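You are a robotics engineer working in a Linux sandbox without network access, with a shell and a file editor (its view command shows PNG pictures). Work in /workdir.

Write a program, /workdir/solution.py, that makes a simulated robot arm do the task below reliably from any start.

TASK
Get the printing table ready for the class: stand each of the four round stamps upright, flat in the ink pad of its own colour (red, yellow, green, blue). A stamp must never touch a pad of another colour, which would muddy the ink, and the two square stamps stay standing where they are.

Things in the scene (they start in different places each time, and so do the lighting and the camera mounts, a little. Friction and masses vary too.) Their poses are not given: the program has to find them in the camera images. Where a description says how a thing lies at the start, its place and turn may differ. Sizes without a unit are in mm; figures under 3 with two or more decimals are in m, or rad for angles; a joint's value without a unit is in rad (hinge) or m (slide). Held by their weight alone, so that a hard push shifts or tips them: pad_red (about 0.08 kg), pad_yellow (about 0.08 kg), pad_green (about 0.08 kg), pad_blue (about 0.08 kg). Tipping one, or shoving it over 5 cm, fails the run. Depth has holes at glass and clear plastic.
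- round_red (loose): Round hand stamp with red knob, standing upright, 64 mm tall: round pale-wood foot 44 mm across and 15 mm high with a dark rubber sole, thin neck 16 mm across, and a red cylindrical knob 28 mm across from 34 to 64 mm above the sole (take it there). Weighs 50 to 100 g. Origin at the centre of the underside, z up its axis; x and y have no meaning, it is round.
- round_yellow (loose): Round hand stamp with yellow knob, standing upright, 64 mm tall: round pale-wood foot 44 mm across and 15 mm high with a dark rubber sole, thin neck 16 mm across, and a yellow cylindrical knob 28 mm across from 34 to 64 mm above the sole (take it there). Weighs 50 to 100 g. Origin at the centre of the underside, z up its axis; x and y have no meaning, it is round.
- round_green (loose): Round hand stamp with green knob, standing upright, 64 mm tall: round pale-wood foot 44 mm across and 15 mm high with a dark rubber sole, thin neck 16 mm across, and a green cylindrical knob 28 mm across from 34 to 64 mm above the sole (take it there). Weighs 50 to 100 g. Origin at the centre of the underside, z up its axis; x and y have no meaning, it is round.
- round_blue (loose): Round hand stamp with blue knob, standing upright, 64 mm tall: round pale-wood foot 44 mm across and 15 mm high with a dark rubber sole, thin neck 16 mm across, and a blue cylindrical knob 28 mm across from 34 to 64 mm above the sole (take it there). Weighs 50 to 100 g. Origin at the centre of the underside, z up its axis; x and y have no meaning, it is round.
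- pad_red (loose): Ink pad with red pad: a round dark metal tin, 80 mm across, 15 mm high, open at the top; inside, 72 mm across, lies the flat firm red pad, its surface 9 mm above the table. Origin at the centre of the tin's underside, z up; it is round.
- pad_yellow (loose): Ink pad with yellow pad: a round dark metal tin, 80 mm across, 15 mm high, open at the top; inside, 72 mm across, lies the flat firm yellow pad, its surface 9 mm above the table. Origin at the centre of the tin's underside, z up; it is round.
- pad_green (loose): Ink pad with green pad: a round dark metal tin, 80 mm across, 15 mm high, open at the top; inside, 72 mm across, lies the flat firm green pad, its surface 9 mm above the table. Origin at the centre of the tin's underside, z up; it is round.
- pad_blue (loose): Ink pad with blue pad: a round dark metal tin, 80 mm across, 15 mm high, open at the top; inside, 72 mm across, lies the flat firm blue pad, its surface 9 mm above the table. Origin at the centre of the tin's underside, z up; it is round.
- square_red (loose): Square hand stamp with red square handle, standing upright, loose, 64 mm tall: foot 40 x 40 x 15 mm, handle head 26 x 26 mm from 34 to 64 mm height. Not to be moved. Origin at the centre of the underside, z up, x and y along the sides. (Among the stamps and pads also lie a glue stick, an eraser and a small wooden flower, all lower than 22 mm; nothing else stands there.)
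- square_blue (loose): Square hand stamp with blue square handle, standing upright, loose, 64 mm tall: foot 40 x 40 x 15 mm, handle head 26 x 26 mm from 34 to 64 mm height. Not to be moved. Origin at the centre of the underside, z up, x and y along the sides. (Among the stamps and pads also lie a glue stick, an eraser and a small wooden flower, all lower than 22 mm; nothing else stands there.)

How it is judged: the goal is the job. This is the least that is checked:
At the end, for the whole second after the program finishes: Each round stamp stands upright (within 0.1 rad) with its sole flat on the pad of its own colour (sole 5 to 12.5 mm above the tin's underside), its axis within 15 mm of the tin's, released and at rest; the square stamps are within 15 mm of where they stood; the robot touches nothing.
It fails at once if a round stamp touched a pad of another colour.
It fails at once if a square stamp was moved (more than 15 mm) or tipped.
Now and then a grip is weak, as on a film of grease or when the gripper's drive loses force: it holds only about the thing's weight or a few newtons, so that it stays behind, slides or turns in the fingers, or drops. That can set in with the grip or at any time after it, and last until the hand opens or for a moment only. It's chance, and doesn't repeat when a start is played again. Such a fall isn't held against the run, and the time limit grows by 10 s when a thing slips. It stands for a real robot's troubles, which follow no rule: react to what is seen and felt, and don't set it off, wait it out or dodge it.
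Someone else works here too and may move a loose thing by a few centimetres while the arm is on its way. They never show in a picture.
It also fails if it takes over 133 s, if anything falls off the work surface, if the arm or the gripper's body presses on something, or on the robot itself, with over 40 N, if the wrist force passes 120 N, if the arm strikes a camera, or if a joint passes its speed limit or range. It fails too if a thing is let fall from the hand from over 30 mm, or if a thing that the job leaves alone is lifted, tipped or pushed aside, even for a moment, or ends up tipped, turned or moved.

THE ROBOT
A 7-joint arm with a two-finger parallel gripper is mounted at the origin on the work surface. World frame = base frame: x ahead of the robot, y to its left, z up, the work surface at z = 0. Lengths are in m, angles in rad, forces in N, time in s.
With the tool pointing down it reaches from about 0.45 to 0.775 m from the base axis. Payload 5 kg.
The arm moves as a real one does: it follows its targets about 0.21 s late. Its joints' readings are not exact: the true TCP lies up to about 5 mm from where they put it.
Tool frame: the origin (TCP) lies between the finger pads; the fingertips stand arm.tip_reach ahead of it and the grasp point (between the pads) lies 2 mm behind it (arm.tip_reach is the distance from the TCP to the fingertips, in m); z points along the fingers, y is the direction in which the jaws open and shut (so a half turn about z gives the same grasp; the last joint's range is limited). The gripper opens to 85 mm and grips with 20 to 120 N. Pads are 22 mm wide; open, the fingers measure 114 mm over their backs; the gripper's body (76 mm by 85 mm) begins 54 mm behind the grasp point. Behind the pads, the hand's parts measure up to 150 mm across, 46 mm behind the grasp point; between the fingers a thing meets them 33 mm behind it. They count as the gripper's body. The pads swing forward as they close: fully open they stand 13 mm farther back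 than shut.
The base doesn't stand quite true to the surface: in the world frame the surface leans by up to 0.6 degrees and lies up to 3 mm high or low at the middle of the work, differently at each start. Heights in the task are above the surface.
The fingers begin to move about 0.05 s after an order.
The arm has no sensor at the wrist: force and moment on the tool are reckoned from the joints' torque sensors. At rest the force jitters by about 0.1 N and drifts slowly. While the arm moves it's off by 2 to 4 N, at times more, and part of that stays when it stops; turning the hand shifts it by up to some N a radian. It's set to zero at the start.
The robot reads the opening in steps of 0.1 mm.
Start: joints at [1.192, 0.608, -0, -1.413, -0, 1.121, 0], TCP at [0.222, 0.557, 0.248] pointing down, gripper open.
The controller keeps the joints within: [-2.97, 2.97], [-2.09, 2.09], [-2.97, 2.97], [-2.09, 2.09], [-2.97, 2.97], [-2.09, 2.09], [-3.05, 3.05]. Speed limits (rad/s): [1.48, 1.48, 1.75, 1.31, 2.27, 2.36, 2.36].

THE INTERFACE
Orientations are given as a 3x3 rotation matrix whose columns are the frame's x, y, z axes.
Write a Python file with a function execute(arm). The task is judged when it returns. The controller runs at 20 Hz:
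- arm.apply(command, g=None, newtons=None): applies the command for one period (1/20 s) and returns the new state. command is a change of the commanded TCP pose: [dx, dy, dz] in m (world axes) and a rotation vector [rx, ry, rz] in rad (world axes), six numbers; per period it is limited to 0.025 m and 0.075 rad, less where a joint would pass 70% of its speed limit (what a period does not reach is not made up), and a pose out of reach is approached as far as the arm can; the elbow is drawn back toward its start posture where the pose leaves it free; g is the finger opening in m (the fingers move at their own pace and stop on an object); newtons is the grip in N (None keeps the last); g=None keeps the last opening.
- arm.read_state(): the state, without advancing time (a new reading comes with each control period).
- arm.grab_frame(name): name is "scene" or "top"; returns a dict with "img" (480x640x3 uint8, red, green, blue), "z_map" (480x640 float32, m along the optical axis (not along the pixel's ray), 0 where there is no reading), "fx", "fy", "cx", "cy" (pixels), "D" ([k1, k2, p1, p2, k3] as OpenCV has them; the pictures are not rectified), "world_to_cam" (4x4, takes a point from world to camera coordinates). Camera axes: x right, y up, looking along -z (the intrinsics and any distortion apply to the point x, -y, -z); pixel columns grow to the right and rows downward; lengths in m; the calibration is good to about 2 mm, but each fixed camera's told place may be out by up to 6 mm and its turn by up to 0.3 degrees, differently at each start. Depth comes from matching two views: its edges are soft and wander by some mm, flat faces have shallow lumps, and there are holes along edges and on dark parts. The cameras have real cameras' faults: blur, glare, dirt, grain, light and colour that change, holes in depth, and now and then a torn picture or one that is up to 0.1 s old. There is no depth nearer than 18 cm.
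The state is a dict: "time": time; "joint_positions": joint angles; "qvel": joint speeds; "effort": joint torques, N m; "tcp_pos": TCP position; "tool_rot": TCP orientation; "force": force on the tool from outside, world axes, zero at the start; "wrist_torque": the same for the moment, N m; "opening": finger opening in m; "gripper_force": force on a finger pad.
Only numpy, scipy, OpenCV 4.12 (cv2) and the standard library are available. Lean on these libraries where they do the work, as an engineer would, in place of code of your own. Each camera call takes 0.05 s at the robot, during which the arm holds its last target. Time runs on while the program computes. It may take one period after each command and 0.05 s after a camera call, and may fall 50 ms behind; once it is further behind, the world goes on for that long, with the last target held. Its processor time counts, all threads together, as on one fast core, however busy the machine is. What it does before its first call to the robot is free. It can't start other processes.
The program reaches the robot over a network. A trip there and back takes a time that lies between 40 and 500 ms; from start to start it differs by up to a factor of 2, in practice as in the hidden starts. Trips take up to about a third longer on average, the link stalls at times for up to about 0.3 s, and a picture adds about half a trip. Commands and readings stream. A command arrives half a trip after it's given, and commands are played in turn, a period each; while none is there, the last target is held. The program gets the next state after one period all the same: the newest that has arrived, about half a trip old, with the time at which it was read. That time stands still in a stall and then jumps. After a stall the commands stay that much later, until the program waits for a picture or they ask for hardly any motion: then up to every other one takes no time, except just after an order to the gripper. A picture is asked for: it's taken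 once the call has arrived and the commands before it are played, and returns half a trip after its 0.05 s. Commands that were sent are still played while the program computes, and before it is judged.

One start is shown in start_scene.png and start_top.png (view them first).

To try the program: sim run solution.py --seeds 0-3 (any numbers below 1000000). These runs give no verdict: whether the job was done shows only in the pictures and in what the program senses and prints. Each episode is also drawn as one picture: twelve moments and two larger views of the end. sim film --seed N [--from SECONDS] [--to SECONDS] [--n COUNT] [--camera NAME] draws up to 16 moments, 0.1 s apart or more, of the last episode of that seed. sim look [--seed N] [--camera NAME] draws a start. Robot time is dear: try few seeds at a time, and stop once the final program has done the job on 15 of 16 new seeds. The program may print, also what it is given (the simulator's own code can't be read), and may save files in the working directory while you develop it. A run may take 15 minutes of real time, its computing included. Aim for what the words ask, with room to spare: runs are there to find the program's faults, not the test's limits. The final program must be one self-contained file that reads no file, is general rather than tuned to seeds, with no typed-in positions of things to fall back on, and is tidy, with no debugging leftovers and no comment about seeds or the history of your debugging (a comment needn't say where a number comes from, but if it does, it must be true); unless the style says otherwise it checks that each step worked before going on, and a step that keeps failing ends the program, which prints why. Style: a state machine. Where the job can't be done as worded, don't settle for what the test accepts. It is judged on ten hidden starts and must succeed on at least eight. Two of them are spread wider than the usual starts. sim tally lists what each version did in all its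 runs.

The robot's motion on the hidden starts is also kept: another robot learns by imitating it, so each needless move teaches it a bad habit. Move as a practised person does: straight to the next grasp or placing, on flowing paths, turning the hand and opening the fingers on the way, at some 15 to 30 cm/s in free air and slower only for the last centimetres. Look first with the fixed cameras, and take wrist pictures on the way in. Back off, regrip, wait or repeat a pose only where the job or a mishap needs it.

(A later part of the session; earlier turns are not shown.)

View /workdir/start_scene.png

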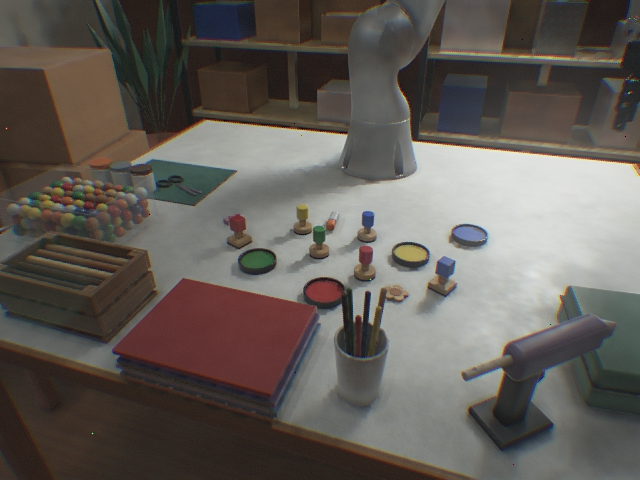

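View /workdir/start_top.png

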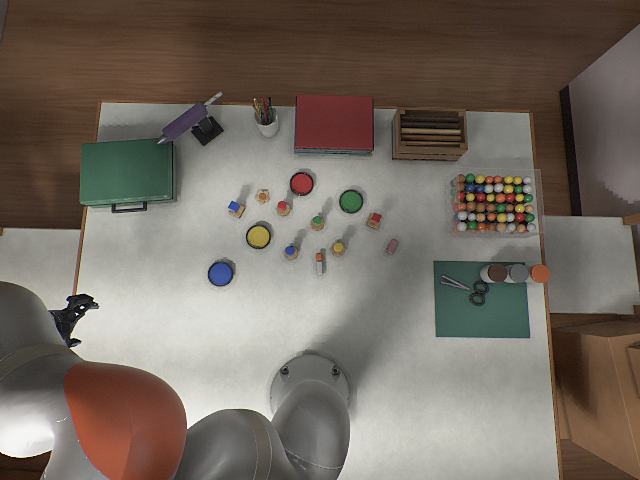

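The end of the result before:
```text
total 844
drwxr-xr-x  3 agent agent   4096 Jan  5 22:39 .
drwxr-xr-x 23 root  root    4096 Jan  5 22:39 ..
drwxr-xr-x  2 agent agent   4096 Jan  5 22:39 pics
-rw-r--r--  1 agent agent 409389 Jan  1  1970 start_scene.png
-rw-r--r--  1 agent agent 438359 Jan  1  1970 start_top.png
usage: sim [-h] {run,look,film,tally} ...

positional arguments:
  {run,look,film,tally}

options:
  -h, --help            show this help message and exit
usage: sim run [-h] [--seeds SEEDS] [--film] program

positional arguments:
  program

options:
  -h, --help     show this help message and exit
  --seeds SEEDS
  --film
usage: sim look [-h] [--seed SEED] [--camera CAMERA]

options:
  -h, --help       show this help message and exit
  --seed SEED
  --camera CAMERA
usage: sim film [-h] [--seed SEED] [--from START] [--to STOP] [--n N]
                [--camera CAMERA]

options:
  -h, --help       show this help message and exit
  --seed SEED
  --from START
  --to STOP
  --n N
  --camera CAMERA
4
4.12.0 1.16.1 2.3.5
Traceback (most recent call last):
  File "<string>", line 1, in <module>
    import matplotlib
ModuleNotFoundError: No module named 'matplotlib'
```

```bash
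cd /workdir; mkdir -p data; cat > probe.py <<'E'
import pickle, numpy as np, time, os
def execute(arm):
    out={'s':arm.read_state(),'f':[]}
    print(arm.tip_reach, out['s'], [a for a in dir(arm) if a[0]!='_'])
    for i in range(3):
        for c in ('top','scene'):
            f=arm.grab_frame(c); out['f'].append((c,f)); print(c,arm.read_state()['time'])
    for c,f in out['f'][:2]:
        print({k:v for k,v in f.items() if k not in('img','z_map')})
    n='data/p_%d.pkl'%(time.time()*1000)
    print(n)
    pickle.dump(out,open(n,'wb'))
E
time sim run probe.py --seeds 0-5; ls data pics
```

```text
seed 0: ran (2.73 s)
  peaks (forces smoothed over 0.04 s; joint_speed as a share of its limit): {'wrist_N': 0.03, 'joint_speed': 0.0}
  printed:
    0.017 {'time': 0.0, 'joint_positions': array([ 1.19199504e+00,  6.07797409e-01,  9.56615485e-06, -1.41319778e+00,
           -5.26728742e-08,  1.12058813e+00,  9.39626914e-06]), 'qvel': array([-9.83663255e-04, -3.43848387e-04, -1.15033660e-03, -1.17869651e-05,
            3.87064146e-04,  1.35369163e-03, -1.72913994e-05]), 'effort': array([-1.46578924e-01, -5.83344551e+01, -5.67884522e-01,  2.37336364e+01,
           -6.49099455e-01,  3.01567621e-02,  6.65311270e-03]), 'tcp_pos': array([0.22187645, 0.55746004, 0.24832345]), 'tool_rot': array([[ 3.69808417e-01,  9.29108032e-01, -1.57862720e-06],
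           [ 9.29108032e-01, -3.69808417e-01,  1.06779702e-05],
           [ 9.33719821e-06, -5.41551845e-06, -1.00000000e+00]]), 'force': array([0., 0., 0.]), 'wrist_torque': array([-0.00152784, -0.00098826, -0.00229811]), 'gripper_force': 0.0, 'opening': 0.085347} ['IKError', 'apply', 'grab_frame', 'read_state', 'tip_reach']
    top 0.1667
    scene 0.4167
    top 0.6333
    scene 0.875
    top 1.1
    scene 1.3583
    {'fx': 366.35, 'fy': 366.46, 'cx': 321.98, 'cy': 233.03, 'D': array([-0.0326 ,  0.03686, -0.00016, -0.00024, -0.01284]), 'world_to_cam': array([[-0.02589179, -0.99963467, -0.00775512, -0.01730275],
           [ 0.97866354, -0.02692888,  0.20369711, -0.50626934],
           [-0.20383153, -0.00231557,  0.97900324, -1.07619489],
           [ 0.        ,  0.        ,  0.        ,  1.        ]])}
    {'fx': 455.19999999999993, 'fy': 455.19999999999993, 'cx': 319.5, 'cy': 239.5, 'D': array([-0.,  0.,  0.,  0.,  0.]), 'world_to_cam': array([[-0.34391455,  0.93890894,  0.01314457,  0.18388649],
           [-0.51169153, -0.19912906,  0.83577473,  0.22392641],
           [ 0.78733383,  0.28070912,  0.54891513, -1.40839613],
           [ 0.        ,  0.        ,  0.        ,  1.        ]])}
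    data/p_1799188758127.pkl
seed 1: ran (2.71 s)
  peaks (forces smoothed over 0.04 s; joint_speed as a share of its limit): {'wrist_N': 0.02, 'joint_speed': 0.0}
  printed:
    0.017 {'time': 0.0, 'joint_positions': array([ 1.19200101e+00,  6.07802932e-01,  1.21174219e-06, -1.41320370e+00,
            1.59253463e-06,  1.12060394e+00, -2.51683372e-06]), 'qvel': array([-8.66831723e-04, -9.39519796e-05,  9.73916980e-04,  6.60429794e-04,
            7.56915859e-04,  9.69865156e-04,  3.58097883e-04]), 'effort': array([-4.53901139e-01, -5.80252240e+01, -7.06122123e-01,  2.38672994e+01,
           -6.58677160e-01,  9.08841518e-03,  6.58554250e-03]), 'tcp_pos': array([0.22187417, 0.55745257, 0.248318  ]), 'tool_rot': array([[ 3.69798834e-01,  9.29111846e-01, -8.59915069e-06],
           [ 9.29111846e-01, -3.69798835e-01, -1.58564489e-05],
           [-1.79123705e-05, -2.12587643e-06, -1.00000000e+00]]), 'force': array([0., 0., 0.]), 'wrist_torque': array([ 0.0022678 , -0.00518863,  0.00153511]), 'gripper_force': 0.0, 'opening': 0.085347} ['IKError', 'apply', 'grab_frame', 'read_state', 'tip_reach']
    top 0.175
    scene 0.3833
    top 0.6083
    scene 0.8333
    top 1.1
    scene 1.3333
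    {'fx': 366.35, 'fy': 366.46, 'cx': 321.98, 'cy': 233.03, 'D': array([-0.0326 ,  0.03686, -0.00016, -0.00024, -0.01284]), 'world_to_cam': array([[-4.05339326e-02, -9.99141107e-01, -8.60510826e-03,
             5.22418290e-03],
           [ 9.78182452e-01, -4.14369414e-02,  2.03573254e-01,
            -5.02078693e-01],
           [-2.03754976e-01, -1.65741349e-04,  9.79021901e-01,
            -1.09761248e+00],
           [ 0.00000000e+00,  0.00000000e+00,  0.00000000e+00,
             1.00000000e+00]])}
    {'fx': 455.19999999999993, 'fy': 455.19999999999993, 'cx': 319.5, 'cy': 239.5, 'D': array([-0.,  0.,  0.,  0.,  0.]), 'world_to_cam': array([[-0.31089593,  0.95039066,  0.01006518,  0.1598339 ],
           [-0.49366128, -0.17051998,  0.85277282,  0.22571184],
           [ 0.81218364,  0.26015481,  0.52218504, -1.39465864],
           [ 0.        ,  0.        ,  0.        ,  1.        ]])}
    data/p_1799188758187.pkl
seed 2: ran (2.81 s)
  peaks (forces smoothed over 0.04 s; joint_speed as a share of its limit): {'wrist_N': 0.03, 'joint_speed': 0.0}
  printed:
    0.017 {'time': 0.0, 'joint_positions': array([ 1.19200915e+00,  6.07803120e-01,  5.05114947e-06, -1.41319824e+00,
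           -4.75080367e-06,  1.12060877e+00,  1.52224324e-06]), 'qvel': array([ 5.93610728e-04,  3.56789513e-04,  6.20956871e-04, -6.72574478e-04,
            3.49848342e-04,  5.60985335e-04,  2.00078061e-05]), 'effort': array([-7.18337397e-02, -5.84029231e+01, -5.40992436e-01,  2.37048271e+01,
           -6.43287151e-01,  3.60848763e-02, -1.20117463e-03]), 'tcp_pos': array([0.22186956, 0.55745559, 0.24831986]), 'tool_rot': array([[ 3.69789532e-01,  9.29115548e-01, -5.16864072e-06],
           [ 9.29115548e-01, -3.69789532e-01, -1.67532539e-05],
           [-1.74770180e-05,  1.39291348e-06, -1.00000000e+00]]), 'force': array([0., 0., 0.]), 'wrist_torque': array([ 0.00057114,  0.00297967, -0.00162284]), 'gripper_force': 0.0, 'opening': 0.085347} ['IKError', 'apply', 'grab_frame', 'read_state', 'tip_reach']
    top 0.25
    scene 0.475
    top 0.7083
    scene 0.9667
    top 1.2
    scene 1.45
    {'fx': 366.35, 'fy': 366.46, 'cx': 321.98, 'cy': 233.03, 'D': array([-0.0326 ,  0.03686, -0.00016, -0.00024, -0.01284]), 'world_to_cam': array([[-0.10696874, -0.99425112, -0.00473285,  0.02657736],
           [ 0.97202977, -0.10557665,  0.20978966, -0.50806264],
           [-0.20908329,  0.01784047,  0.97773509, -1.09712118],
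           [ 0.        ,  0.        ,  0.        ,  1.        ]])}
    {'fx': 455.19999999999993, 'fy': 455.19999999999993, 'cx': 319.5, 'cy': 239.5, 'D': array([-0.,  0.,  0.,  0.,  0.]), 'world_to_cam': array([[-0.34684854,  0.93781577, -0.0140596 ,  0.20479456],
           [-0.51152903, -0.17658053,  0.8409265 ,  0.23801234],
           [ 0.78615148,  0.29886602,  0.54096669, -1.41464212],
           [ 0.        ,  0.        ,  0.        ,  1.        ]])}
    data/p_1799188758118.pkl
seed 3: ran (2.36 s)
  peaks (forces smoothed over 0.04 s; joint_speed as a share of its limit): {'wrist_N': 0.03, 'joint_speed': 0.0}
  printed:
    0.017 {'time': 0.0, 'joint_positions': array([ 1.19200346e+00,  6.07802042e-01, -1.06875226e-06, -1.41319899e+00,
            9.79438024e-06,  1.12060100e+00,  3.41019278e-06]), 'qvel': array([ 1.17625446e-04,  4.53981246e-04, -3.49788915e-04, -6.01333634e-04,
            1.12083774e-05, -1.14743191e-03, -1.16277728e-04]), 'effort': array([ 4.64748300e-01, -5.83739364e+01, -2.83790583e-01,  2.37079514e+01,
           -6.21044604e-01,  3.83797664e-02,  8.14410125e-03]), 'tcp_pos': array([0.22187319, 0.55745627, 0.24832023]), 'tool_rot': array([[ 3.69807124e-01,  9.29108546e-01, -1.10969494e-05],
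           [ 9.29108546e-01, -3.69807124e-01, -5.68453083e-06],
           [-9.38527711e-06, -8.20809052e-06, -1.00000000e+00]]), 'force': array([0., 0., 0.]), 'wrist_torque': array([-0.00150932, -0.00209823, -0.00320856]), 'gripper_force': 0.0, 'opening': 0.085347} ['IKError', 'apply', 'grab_frame', 'read_state', 'tip_reach']
    top 0.1417
    scene 0.3
    top 0.4917
    scene 0.6667
    top 0.8417
    scene 1.0167
    {'fx': 366.35, 'fy': 366.46, 'cx': 321.98, 'cy': 233.03, 'D': array([-0.0326 ,  0.03686, -0.00016, -0.00024, -0.01284]), 'world_to_cam': array([[ 0.0231366 , -0.99969368, -0.00878936, -0.01556327],
           [ 0.98202737,  0.02107871,  0.18755779, -0.48611757],
           [-0.18731507, -0.01297084,  0.98221424, -1.1052529 ],
           [ 0.        ,  0.        ,  0.        ,  1.        ]])}
    {'fx': 455.19999999999993, 'fy': 455.19999999999993, 'cx': 319.5, 'cy': 239.5, 'D': array([-0.,  0.,  0.,  0.,  0.]), 'world_to_cam': array([[-0.33726968,  0.94137699, -0.0076508 ,  0.19826761],
           [-0.51995601, -0.17949882,  0.8351203 ,  0.24388624],
           [ 0.78478973,  0.28563883,  0.55001413, -1.40903858],
           [ 0.        ,  0.        ,  0.        ,  1.        ]])}
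    data/p_1799188758050.pkl
seed 4: ran (2.5 s)
  peaks (forces smoothed over 0.04 s; joint_speed as a share of its limit): {'wrist_N': 0.03, 'joint_speed': 0.0}
  printed:
    0.017 {'time': 0.0, 'joint_positions': array([ 1.19200254e+00,  6.07803079e-01,  3.27745190e-06, -1.41319426e+00,
            2.78923641e-06,  1.12060058e+00, -9.65067819e-06]), 'qvel': array([-2.25846976e-04, -1.53586767e-04, -4.37463925e-04,  5.22644968e-04,
            5.85510776e-04, -5.65947198e-04, -2.29249744e-06]), 'effort': array([-2.93696692e-01, -5.80295508e+01, -6.38921755e-01,  2.38644431e+01,
           -6.59730178e-01,  1.53262132e-02, -2.90556172e-03]), 'tcp_pos': array([0.22187391, 0.55745831, 0.24832132]), 'tool_rot': array([[ 3.69789694e-01,  9.29115484e-01, -6.01874447e-06],
           [ 9.29115484e-01, -3.69789694e-01, -3.26970349e-06],
           [-5.26360182e-06, -4.38300603e-06, -1.00000000e+00]]), 'force': array([0., 0., 0.]), 'wrist_torque': array([ 0.00595963, -0.00428045,  0.00639996]), 'gripper_force': 0.0, 'opening': 0.085347} ['IKError', 'apply', 'grab_frame', 'read_state', 'tip_reach']
    top 0.1583
    scene 0.3833
    top 0.5667
    scene 0.775
    top 0.9667
    scene 1.1583
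    {'fx': 366.35, 'fy': 366.46, 'cx': 321.98, 'cy': 233.03, 'D': array([-0.0326 ,  0.03686, -0.00016, -0.00024, -0.01284]), 'world_to_cam': array([[ 0.08869139, -0.9960468 ,  0.00496124, -0.05677777],
           [ 0.97433225,  0.08779035,  0.20729092, -0.50189571],
           [-0.206907  , -0.01355103,  0.97826676, -1.10243382],
           [ 0.        ,  0.        ,  0.        ,  1.        ]])}
    {'fx': 455.19999999999993, 'fy': 455.19999999999993, 'cx': 319.5, 'cy': 239.5, 'D': array([-0.,  0.,  0.,  0.,  0.]), 'world_to_cam': array([[-0.32634878,  0.94522223, -0.00717001,  0.15867251],
           [-0.48966931, -0.16256602,  0.85661909,  0.20327107],
           [ 0.8085298 ,  0.28306753,  0.51589954, -1.42815436],
           [ 0.        ,  0.        ,  0.        ,  1.        ]])}
    data/p_1799188761970.pkl
seed 5: ran (2.47 s)
  peaks (forces smoothed over 0.04 s; joint_speed as a share of its limit): {'wrist_N': 0.03, 'joint_speed': 0.0}
  printed:
    0.017 {'time': 0.0, 'joint_positions': array([ 1.19200365e+00,  6.07796704e-01,  1.71954833e-06, -1.41320823e+00,
            4.17465634e-06,  1.12059288e+00, -1.15115088e-05]), 'qvel': array([-0.00048215, -0.0006191 ,  0.00027031,  0.00025002,  0.00026437,
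           -0.00107122, -0.00054794]), 'effort': array([-2.06595042e-01, -5.84377431e+01, -6.01118180e-01,  2.36826281e+01,
           -6.54040603e-01,  3.66283017e-02,  9.68555453e-03]), 'tcp_pos': array([0.22187247, 0.55745512, 0.24832011]), 'tool_rot': array([[ 3.69788677e-01,  9.29115888e-01, -6.31399587e-06],
           [ 9.29115888e-01, -3.69788677e-01, -3.04425383e-06],
           [-5.16330878e-06, -4.74070328e-06, -1.00000000e+00]]), 'force': array([0., 0., 0.]), 'wrist_torque': array([-0.00050366,  0.00134813,  0.00216107]), 'gripper_force': 0.0, 'opening': 0.085347} ['IKError', 'apply', 'grab_frame', 'read_state', 'tip_reach']
    top 0.1167
    scene 0.475
    top 0.6417
    scene 0.7833
    top 0.9583
    scene 1.1333
    {'fx': 366.35, 'fy': 366.46, 'cx': 321.98, 'cy': 233.03, 'D': array([-0.0326 ,  0.03686, -0.00016, -0.00024, -0.01284]), 'world_to_cam': array([[-0.10933532, -0.99394011, -0.01135064,  0.02804587],
           [ 0.97369308, -0.1093908 ,  0.19988855, -0.49559437],
           [-0.1999189 ,  0.01080283,  0.97975289, -1.08795706],
           [ 0.        ,  0.        ,  0.        ,  1.        ]])}
    {'fx': 455.19999999999993, 'fy': 455.19999999999993, 'cx': 319.5, 'cy': 239.5, 'D': array([-0.,  0.,  0.,  0.,  0.]), 'world_to_cam': array([[-0.35332377,  0.93510481,  0.02722697,  0.20441626],
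           [-0.49456048, -0.21141306,  0.84303882,  0.21540512],
           [ 0.79408579,  0.28440027,  0.53716314, -1.40321819],
           [ 0.        ,  0.        ,  0.        ,  1.        ]])}
    data/p_1799188761994.pkl
6 run
data:
p_1799188758050.pkl
p_1799188758118.pkl
p_1799188758127.pkl
p_1799188758187.pkl
p_1799188761970.pkl
p_1799188761994.pkl

pics:

real	0m9.006s
user	0m0.020s
sys	0m0.000s
```

```bash
cd /workdir/data; mv p_1799188758127.pkl s0.pkl; mv p_1799188758187.pkl s1.pkl; mv p_1799188758118.pkl s2.pkl; mv p_1799188758050.pkl s3.pkl; mv p_1799188761970.pkl s4.pkl; mv p_1799188761994.pkl s5.pkl; cd ..
cat > v1.py <<'E'
import pickle,numpy as np,cv2,sys
def cloud(f):
    K=np.array([[f['fx'],0,f['cx']],[0,f['fy'],f['cy']],[0,0,1]])
    u,v=np.meshgrid(np.arange(640.),np.arange(480.))
    n=cv2.undistortPoints(np.stack([u,v],-1).reshape(-1,1,2),K,f['D']).reshape(480,640,2)
    z=f['z_map']; P=np.stack([n[...,0]*z,-n[...,1]*z,-z],-1)
    T=np.linalg.inv(f['world_to_cam']); return P@T[:3,:3].T+T[:3,3]
for s in (0,1):
  d=pickle.load(open(f'data/s{s}.pkl','rb'))
  rows=[]
  for c,f in d['f'][:2]:
    P=cloud(f); ok=f['z_map']>0
    m=ok&(abs(P[...,2])<.015)&(P[...,0]>.3)&(P[...,0]<.8)&(abs(P[...,1])<.4)
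    Q=P[m]
    for t in (.006,.004,.003):
        A=np.c_[Q[:,:2],np.ones(len(Q))]; co=np.linalg.lstsq(A,Q[:,2],rcond=None)[0]; r=Q[:,2]-A@co; Q=Q[abs(r)<t]
    print(c,co,r.std(),np.linalg.inv(f['world_to_cam'])[:3,3], co@[.58,0,1])
    h=P[...,2]-P[...,0]*co[0]-P[...,1]*co[1]-co[2]
    hv=cv2.applyColorMap(np.clip((h+.01)/.085*255,0,255).astype(np.uint8),cv2.COLORMAP_TURBO); hv[~ok]=0
    sl=np.s_[150:310,180:440] if c=='top' else np.s_[170:330,210:500]
    rows.append(cv2.resize(np.hstack([f['img'][sl][...,::-1],hv[sl]]),(1900,560),interpolation=cv2.INTER_CUBIC))
  cv2.imwrite(f'v{s}.png',np.vstack(rows))
cv2.imwrite('all.png',np.vstack([np.hstack([pickle.load(open(f'data/s{s}.pkl','rb'))['f'][k][1]['img'][...,::-1] for s in ss]) for ss in ((0,1,2),(3,4,5)) for k in (0,1)]))
E
python3 v1.py
```

View /workdir/v0.png

View /workdir/v1.png

View /workdir/all.png

```text
top [-0.00114807  0.00693218  0.00507894] 0.0020711156096467798 [ 0.2756569 -0.0334217  1.1565897] 0.004413053441390573
scene [-0.00426529  0.0081219   0.01125955] 0.0017402860737314064 [1.28670041 0.26728722 0.58352081] 0.008785675869305294
top [-0.00908407  0.00310222  0.00078962] 0.002089925428614901 [ 0.26769232 -0.01576683  1.1768414 ] -0.004479138392322721
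scene [-0.00848201  0.00201803  0.00090335] 0.0017832302047272423 [1.29383583 0.24941088 0.53418019] -0.004016215138597992
```

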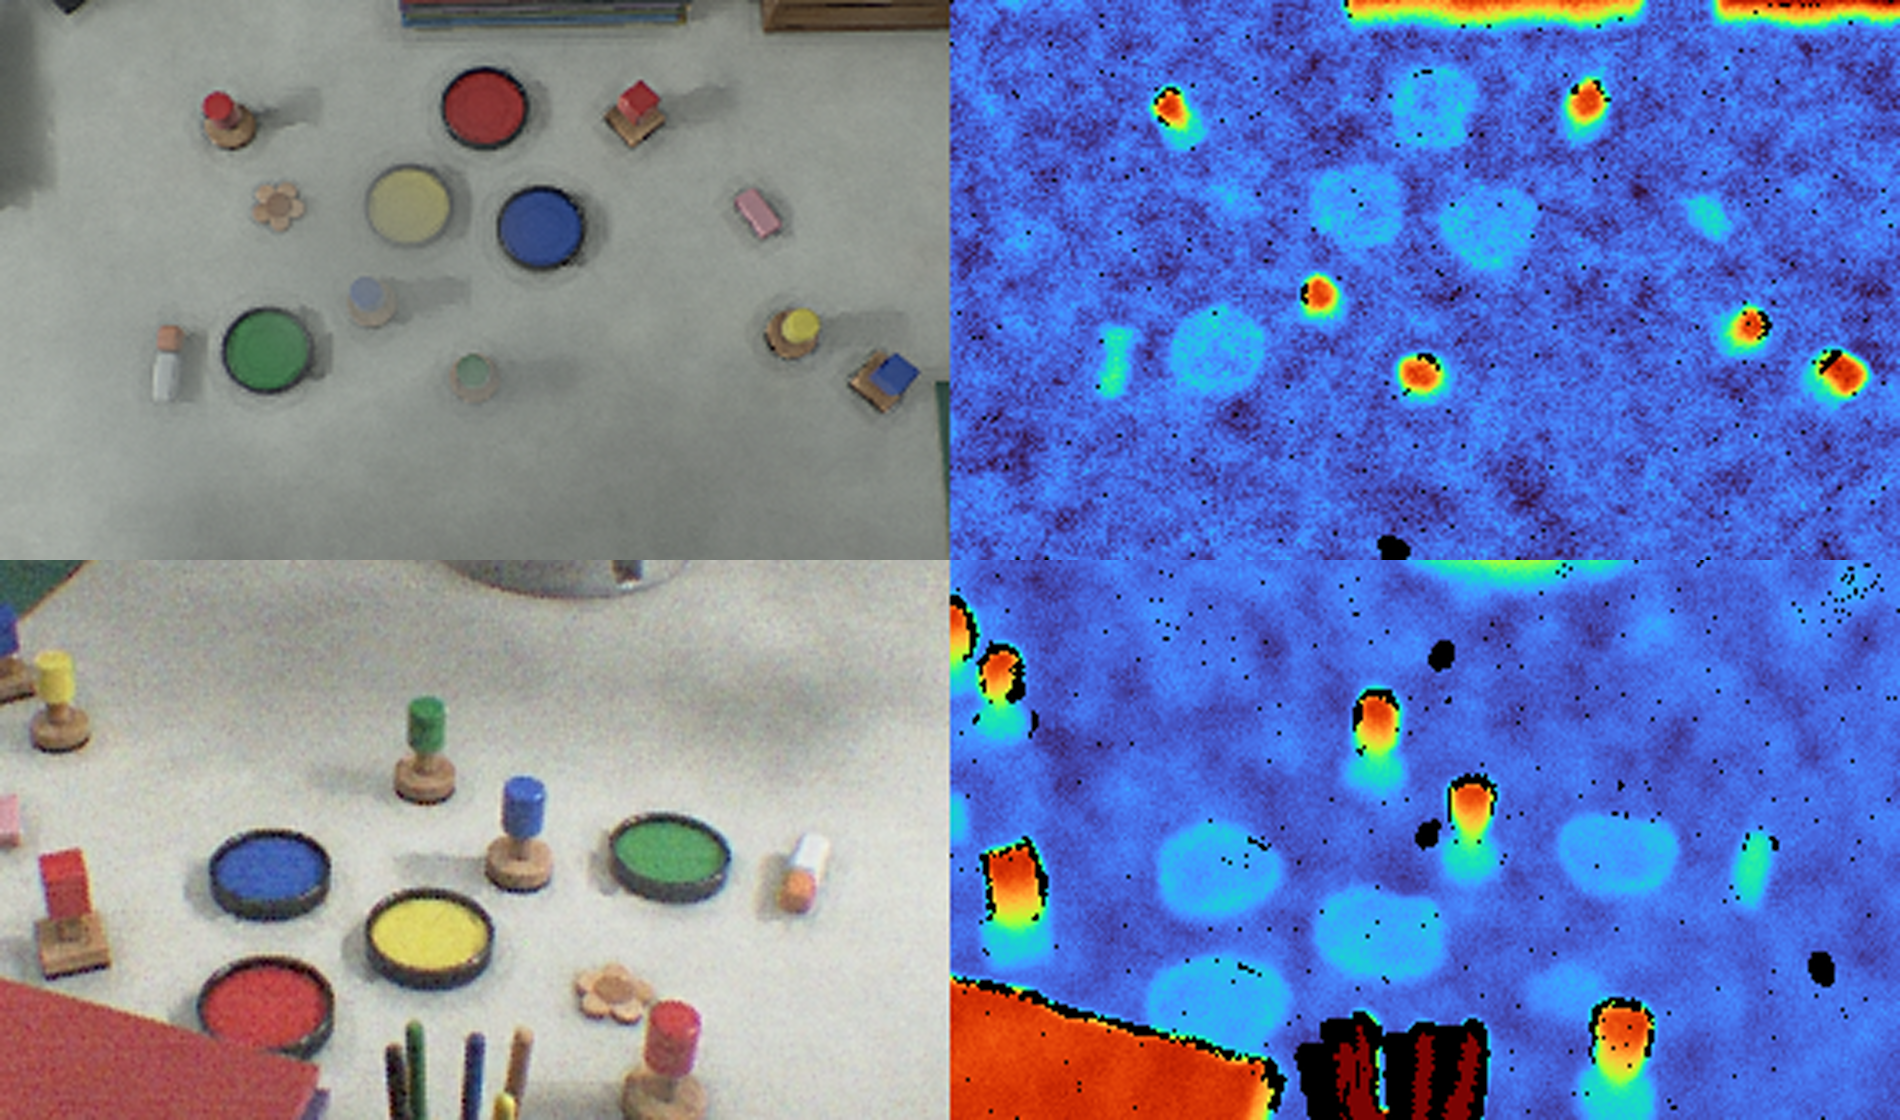

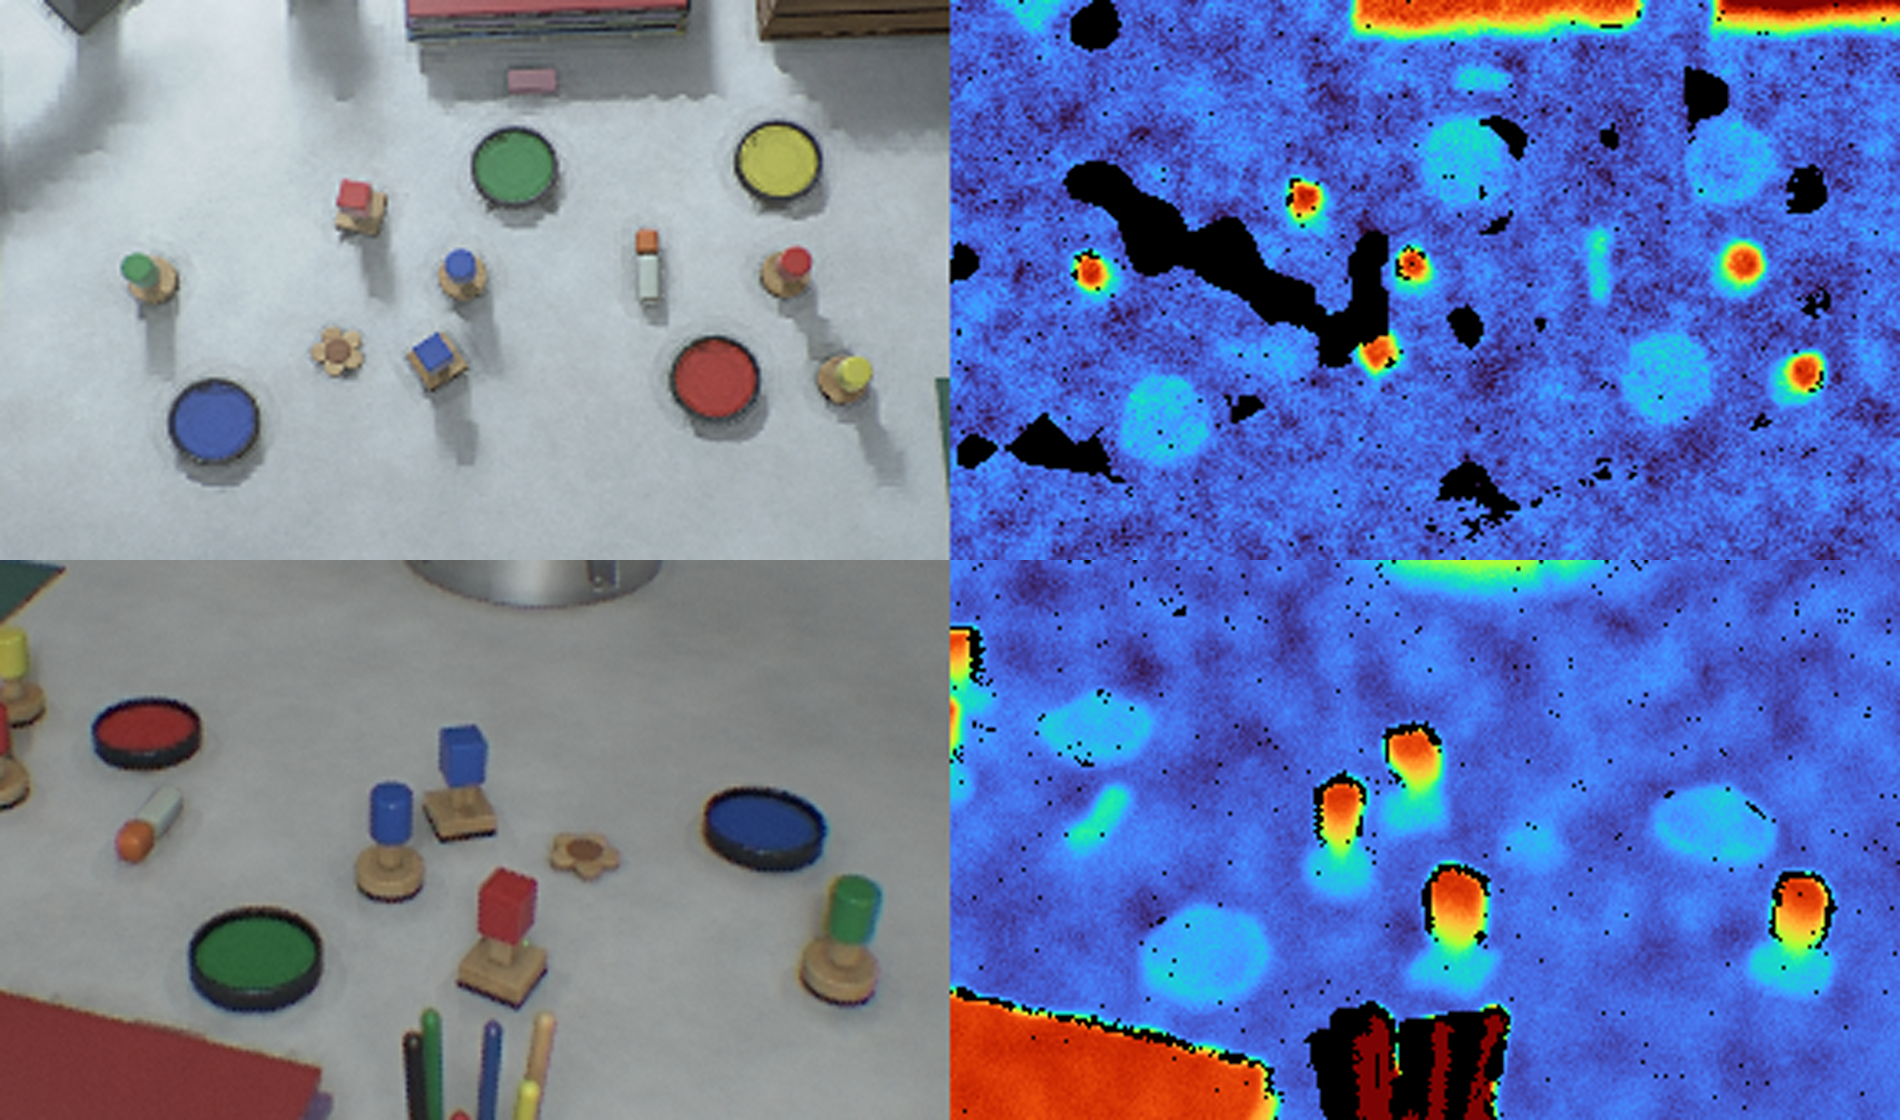

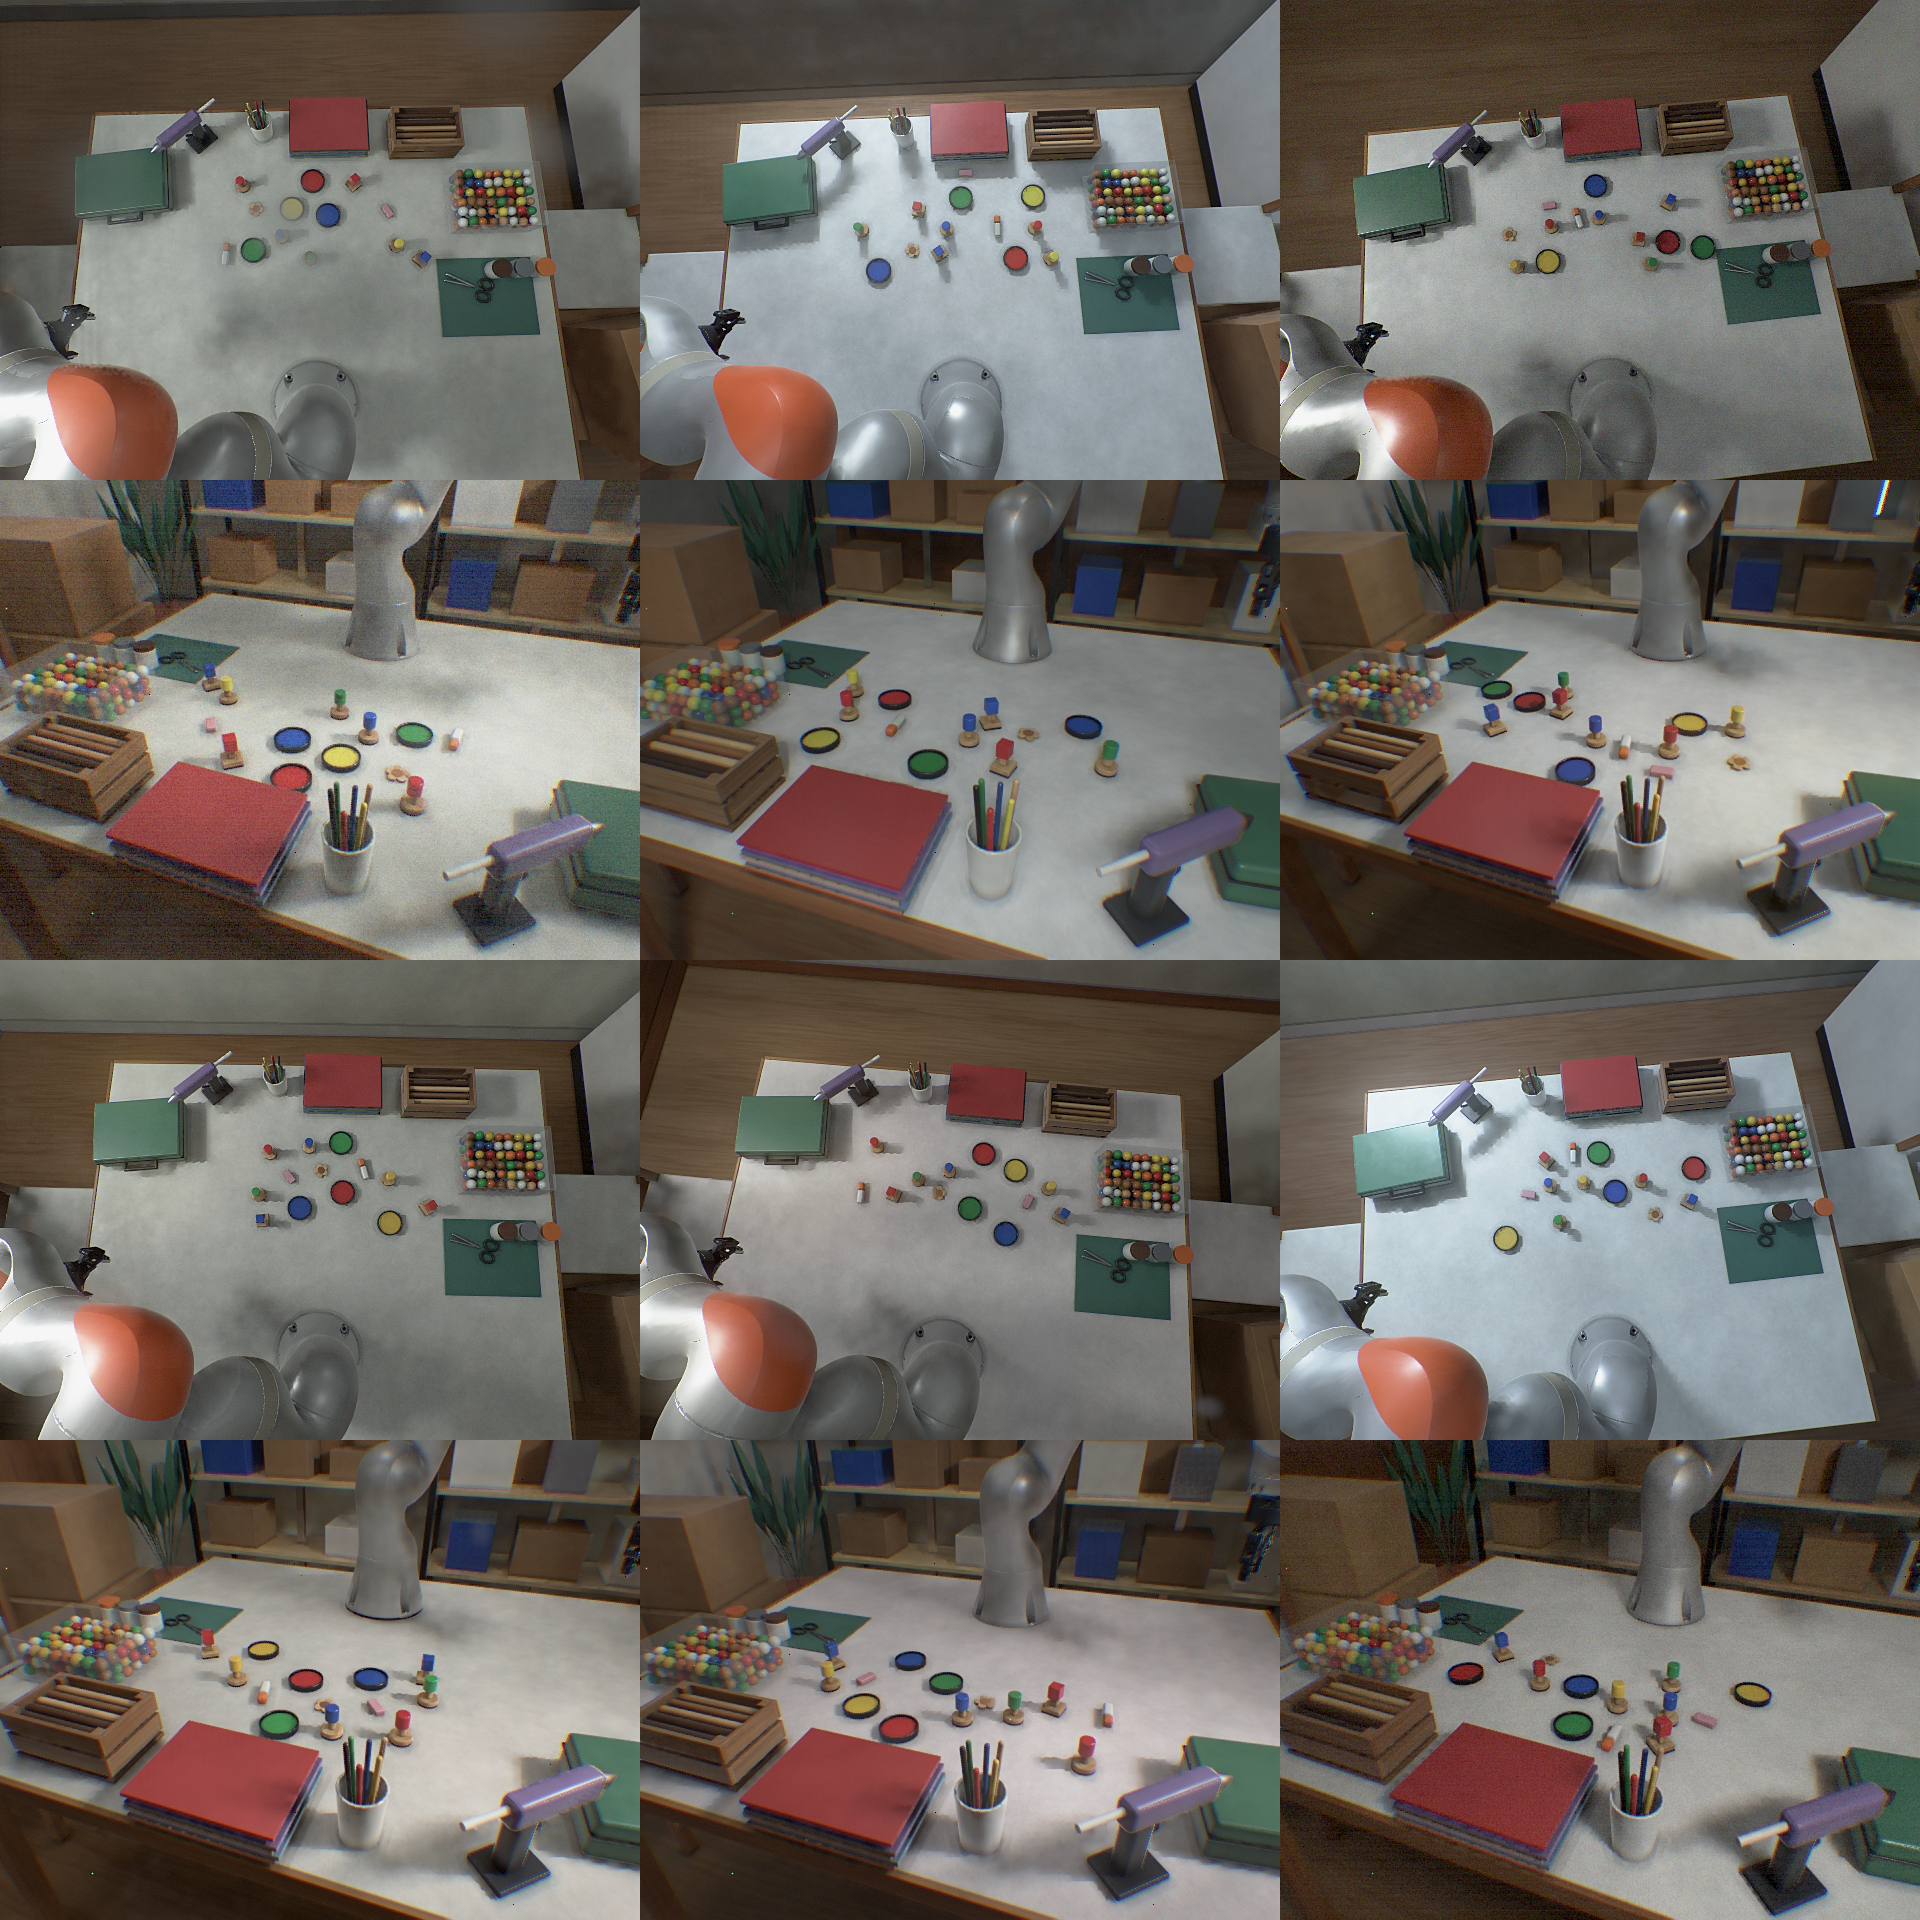

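```bash
cd /workdir; cat > probe.py <<'E'
import pickle, os
def execute(arm):
    out={'f':[(c,arm.grab_frame(c)) for c in ('top','scene')]}
    n='data/p_%s.pkl'%os.urandom(4).hex()
    print(n, arm.read_state()['time'])
    pickle.dump(out,open(n,'wb'))
E
sim run probe.py --seeds 6-35 > o.txt; python3 - <<'E'
import re,os
t=open('o.txt').read()
for s,n,tt in re.findall(r'seed (\d+):.*?(data/p_\w+.pkl) (\S+)',t,re.S): os.rename(n,f'data/s{s}.pkl'); print(s,tt,end='; ')
import pickle,cv2,numpy as np
for k,sl,nm in ((0,np.s_[140:320,170:470],'t'),(1,np.s_[160:340,170:520],'s')):
    ims=[pickle.load(open(f'data/s{s}.pkl','rb'))['f'][k][1]['img'][sl][...,::-1] for s in range(6,36)]
    cv2.imwrite(f'all_{nm}.png',cv2.resize(np.vstack([np.hstack(ims[i:i+5]) for i in range(0,30,5)]),None,fx=1.15,fy=1.15))
E
```

View /workdir/all_t.png

View /workdir/all_s.png

```text
6 0.325; 7 0.35; 8 0.3833; 9 0.3083; 10 0.275; 11 0.325; 12 0.3917; 13 0.4; 14 0.3833; 15 0.3417; 16 0.325; 17 0.3; 18 0.3833; 19 0.4417; 20 0.3; 21 0.3333; 22 0.4417; 23 0.4167; 24 0.2833; 25 0.3417; 26 0.3; 27 0.3583; 28 0.275; 29 0.3; 30 0.4; 31 0.3; 32 0.4417; 33 0.4417; 34 0.3167; 35 0.4167;
```

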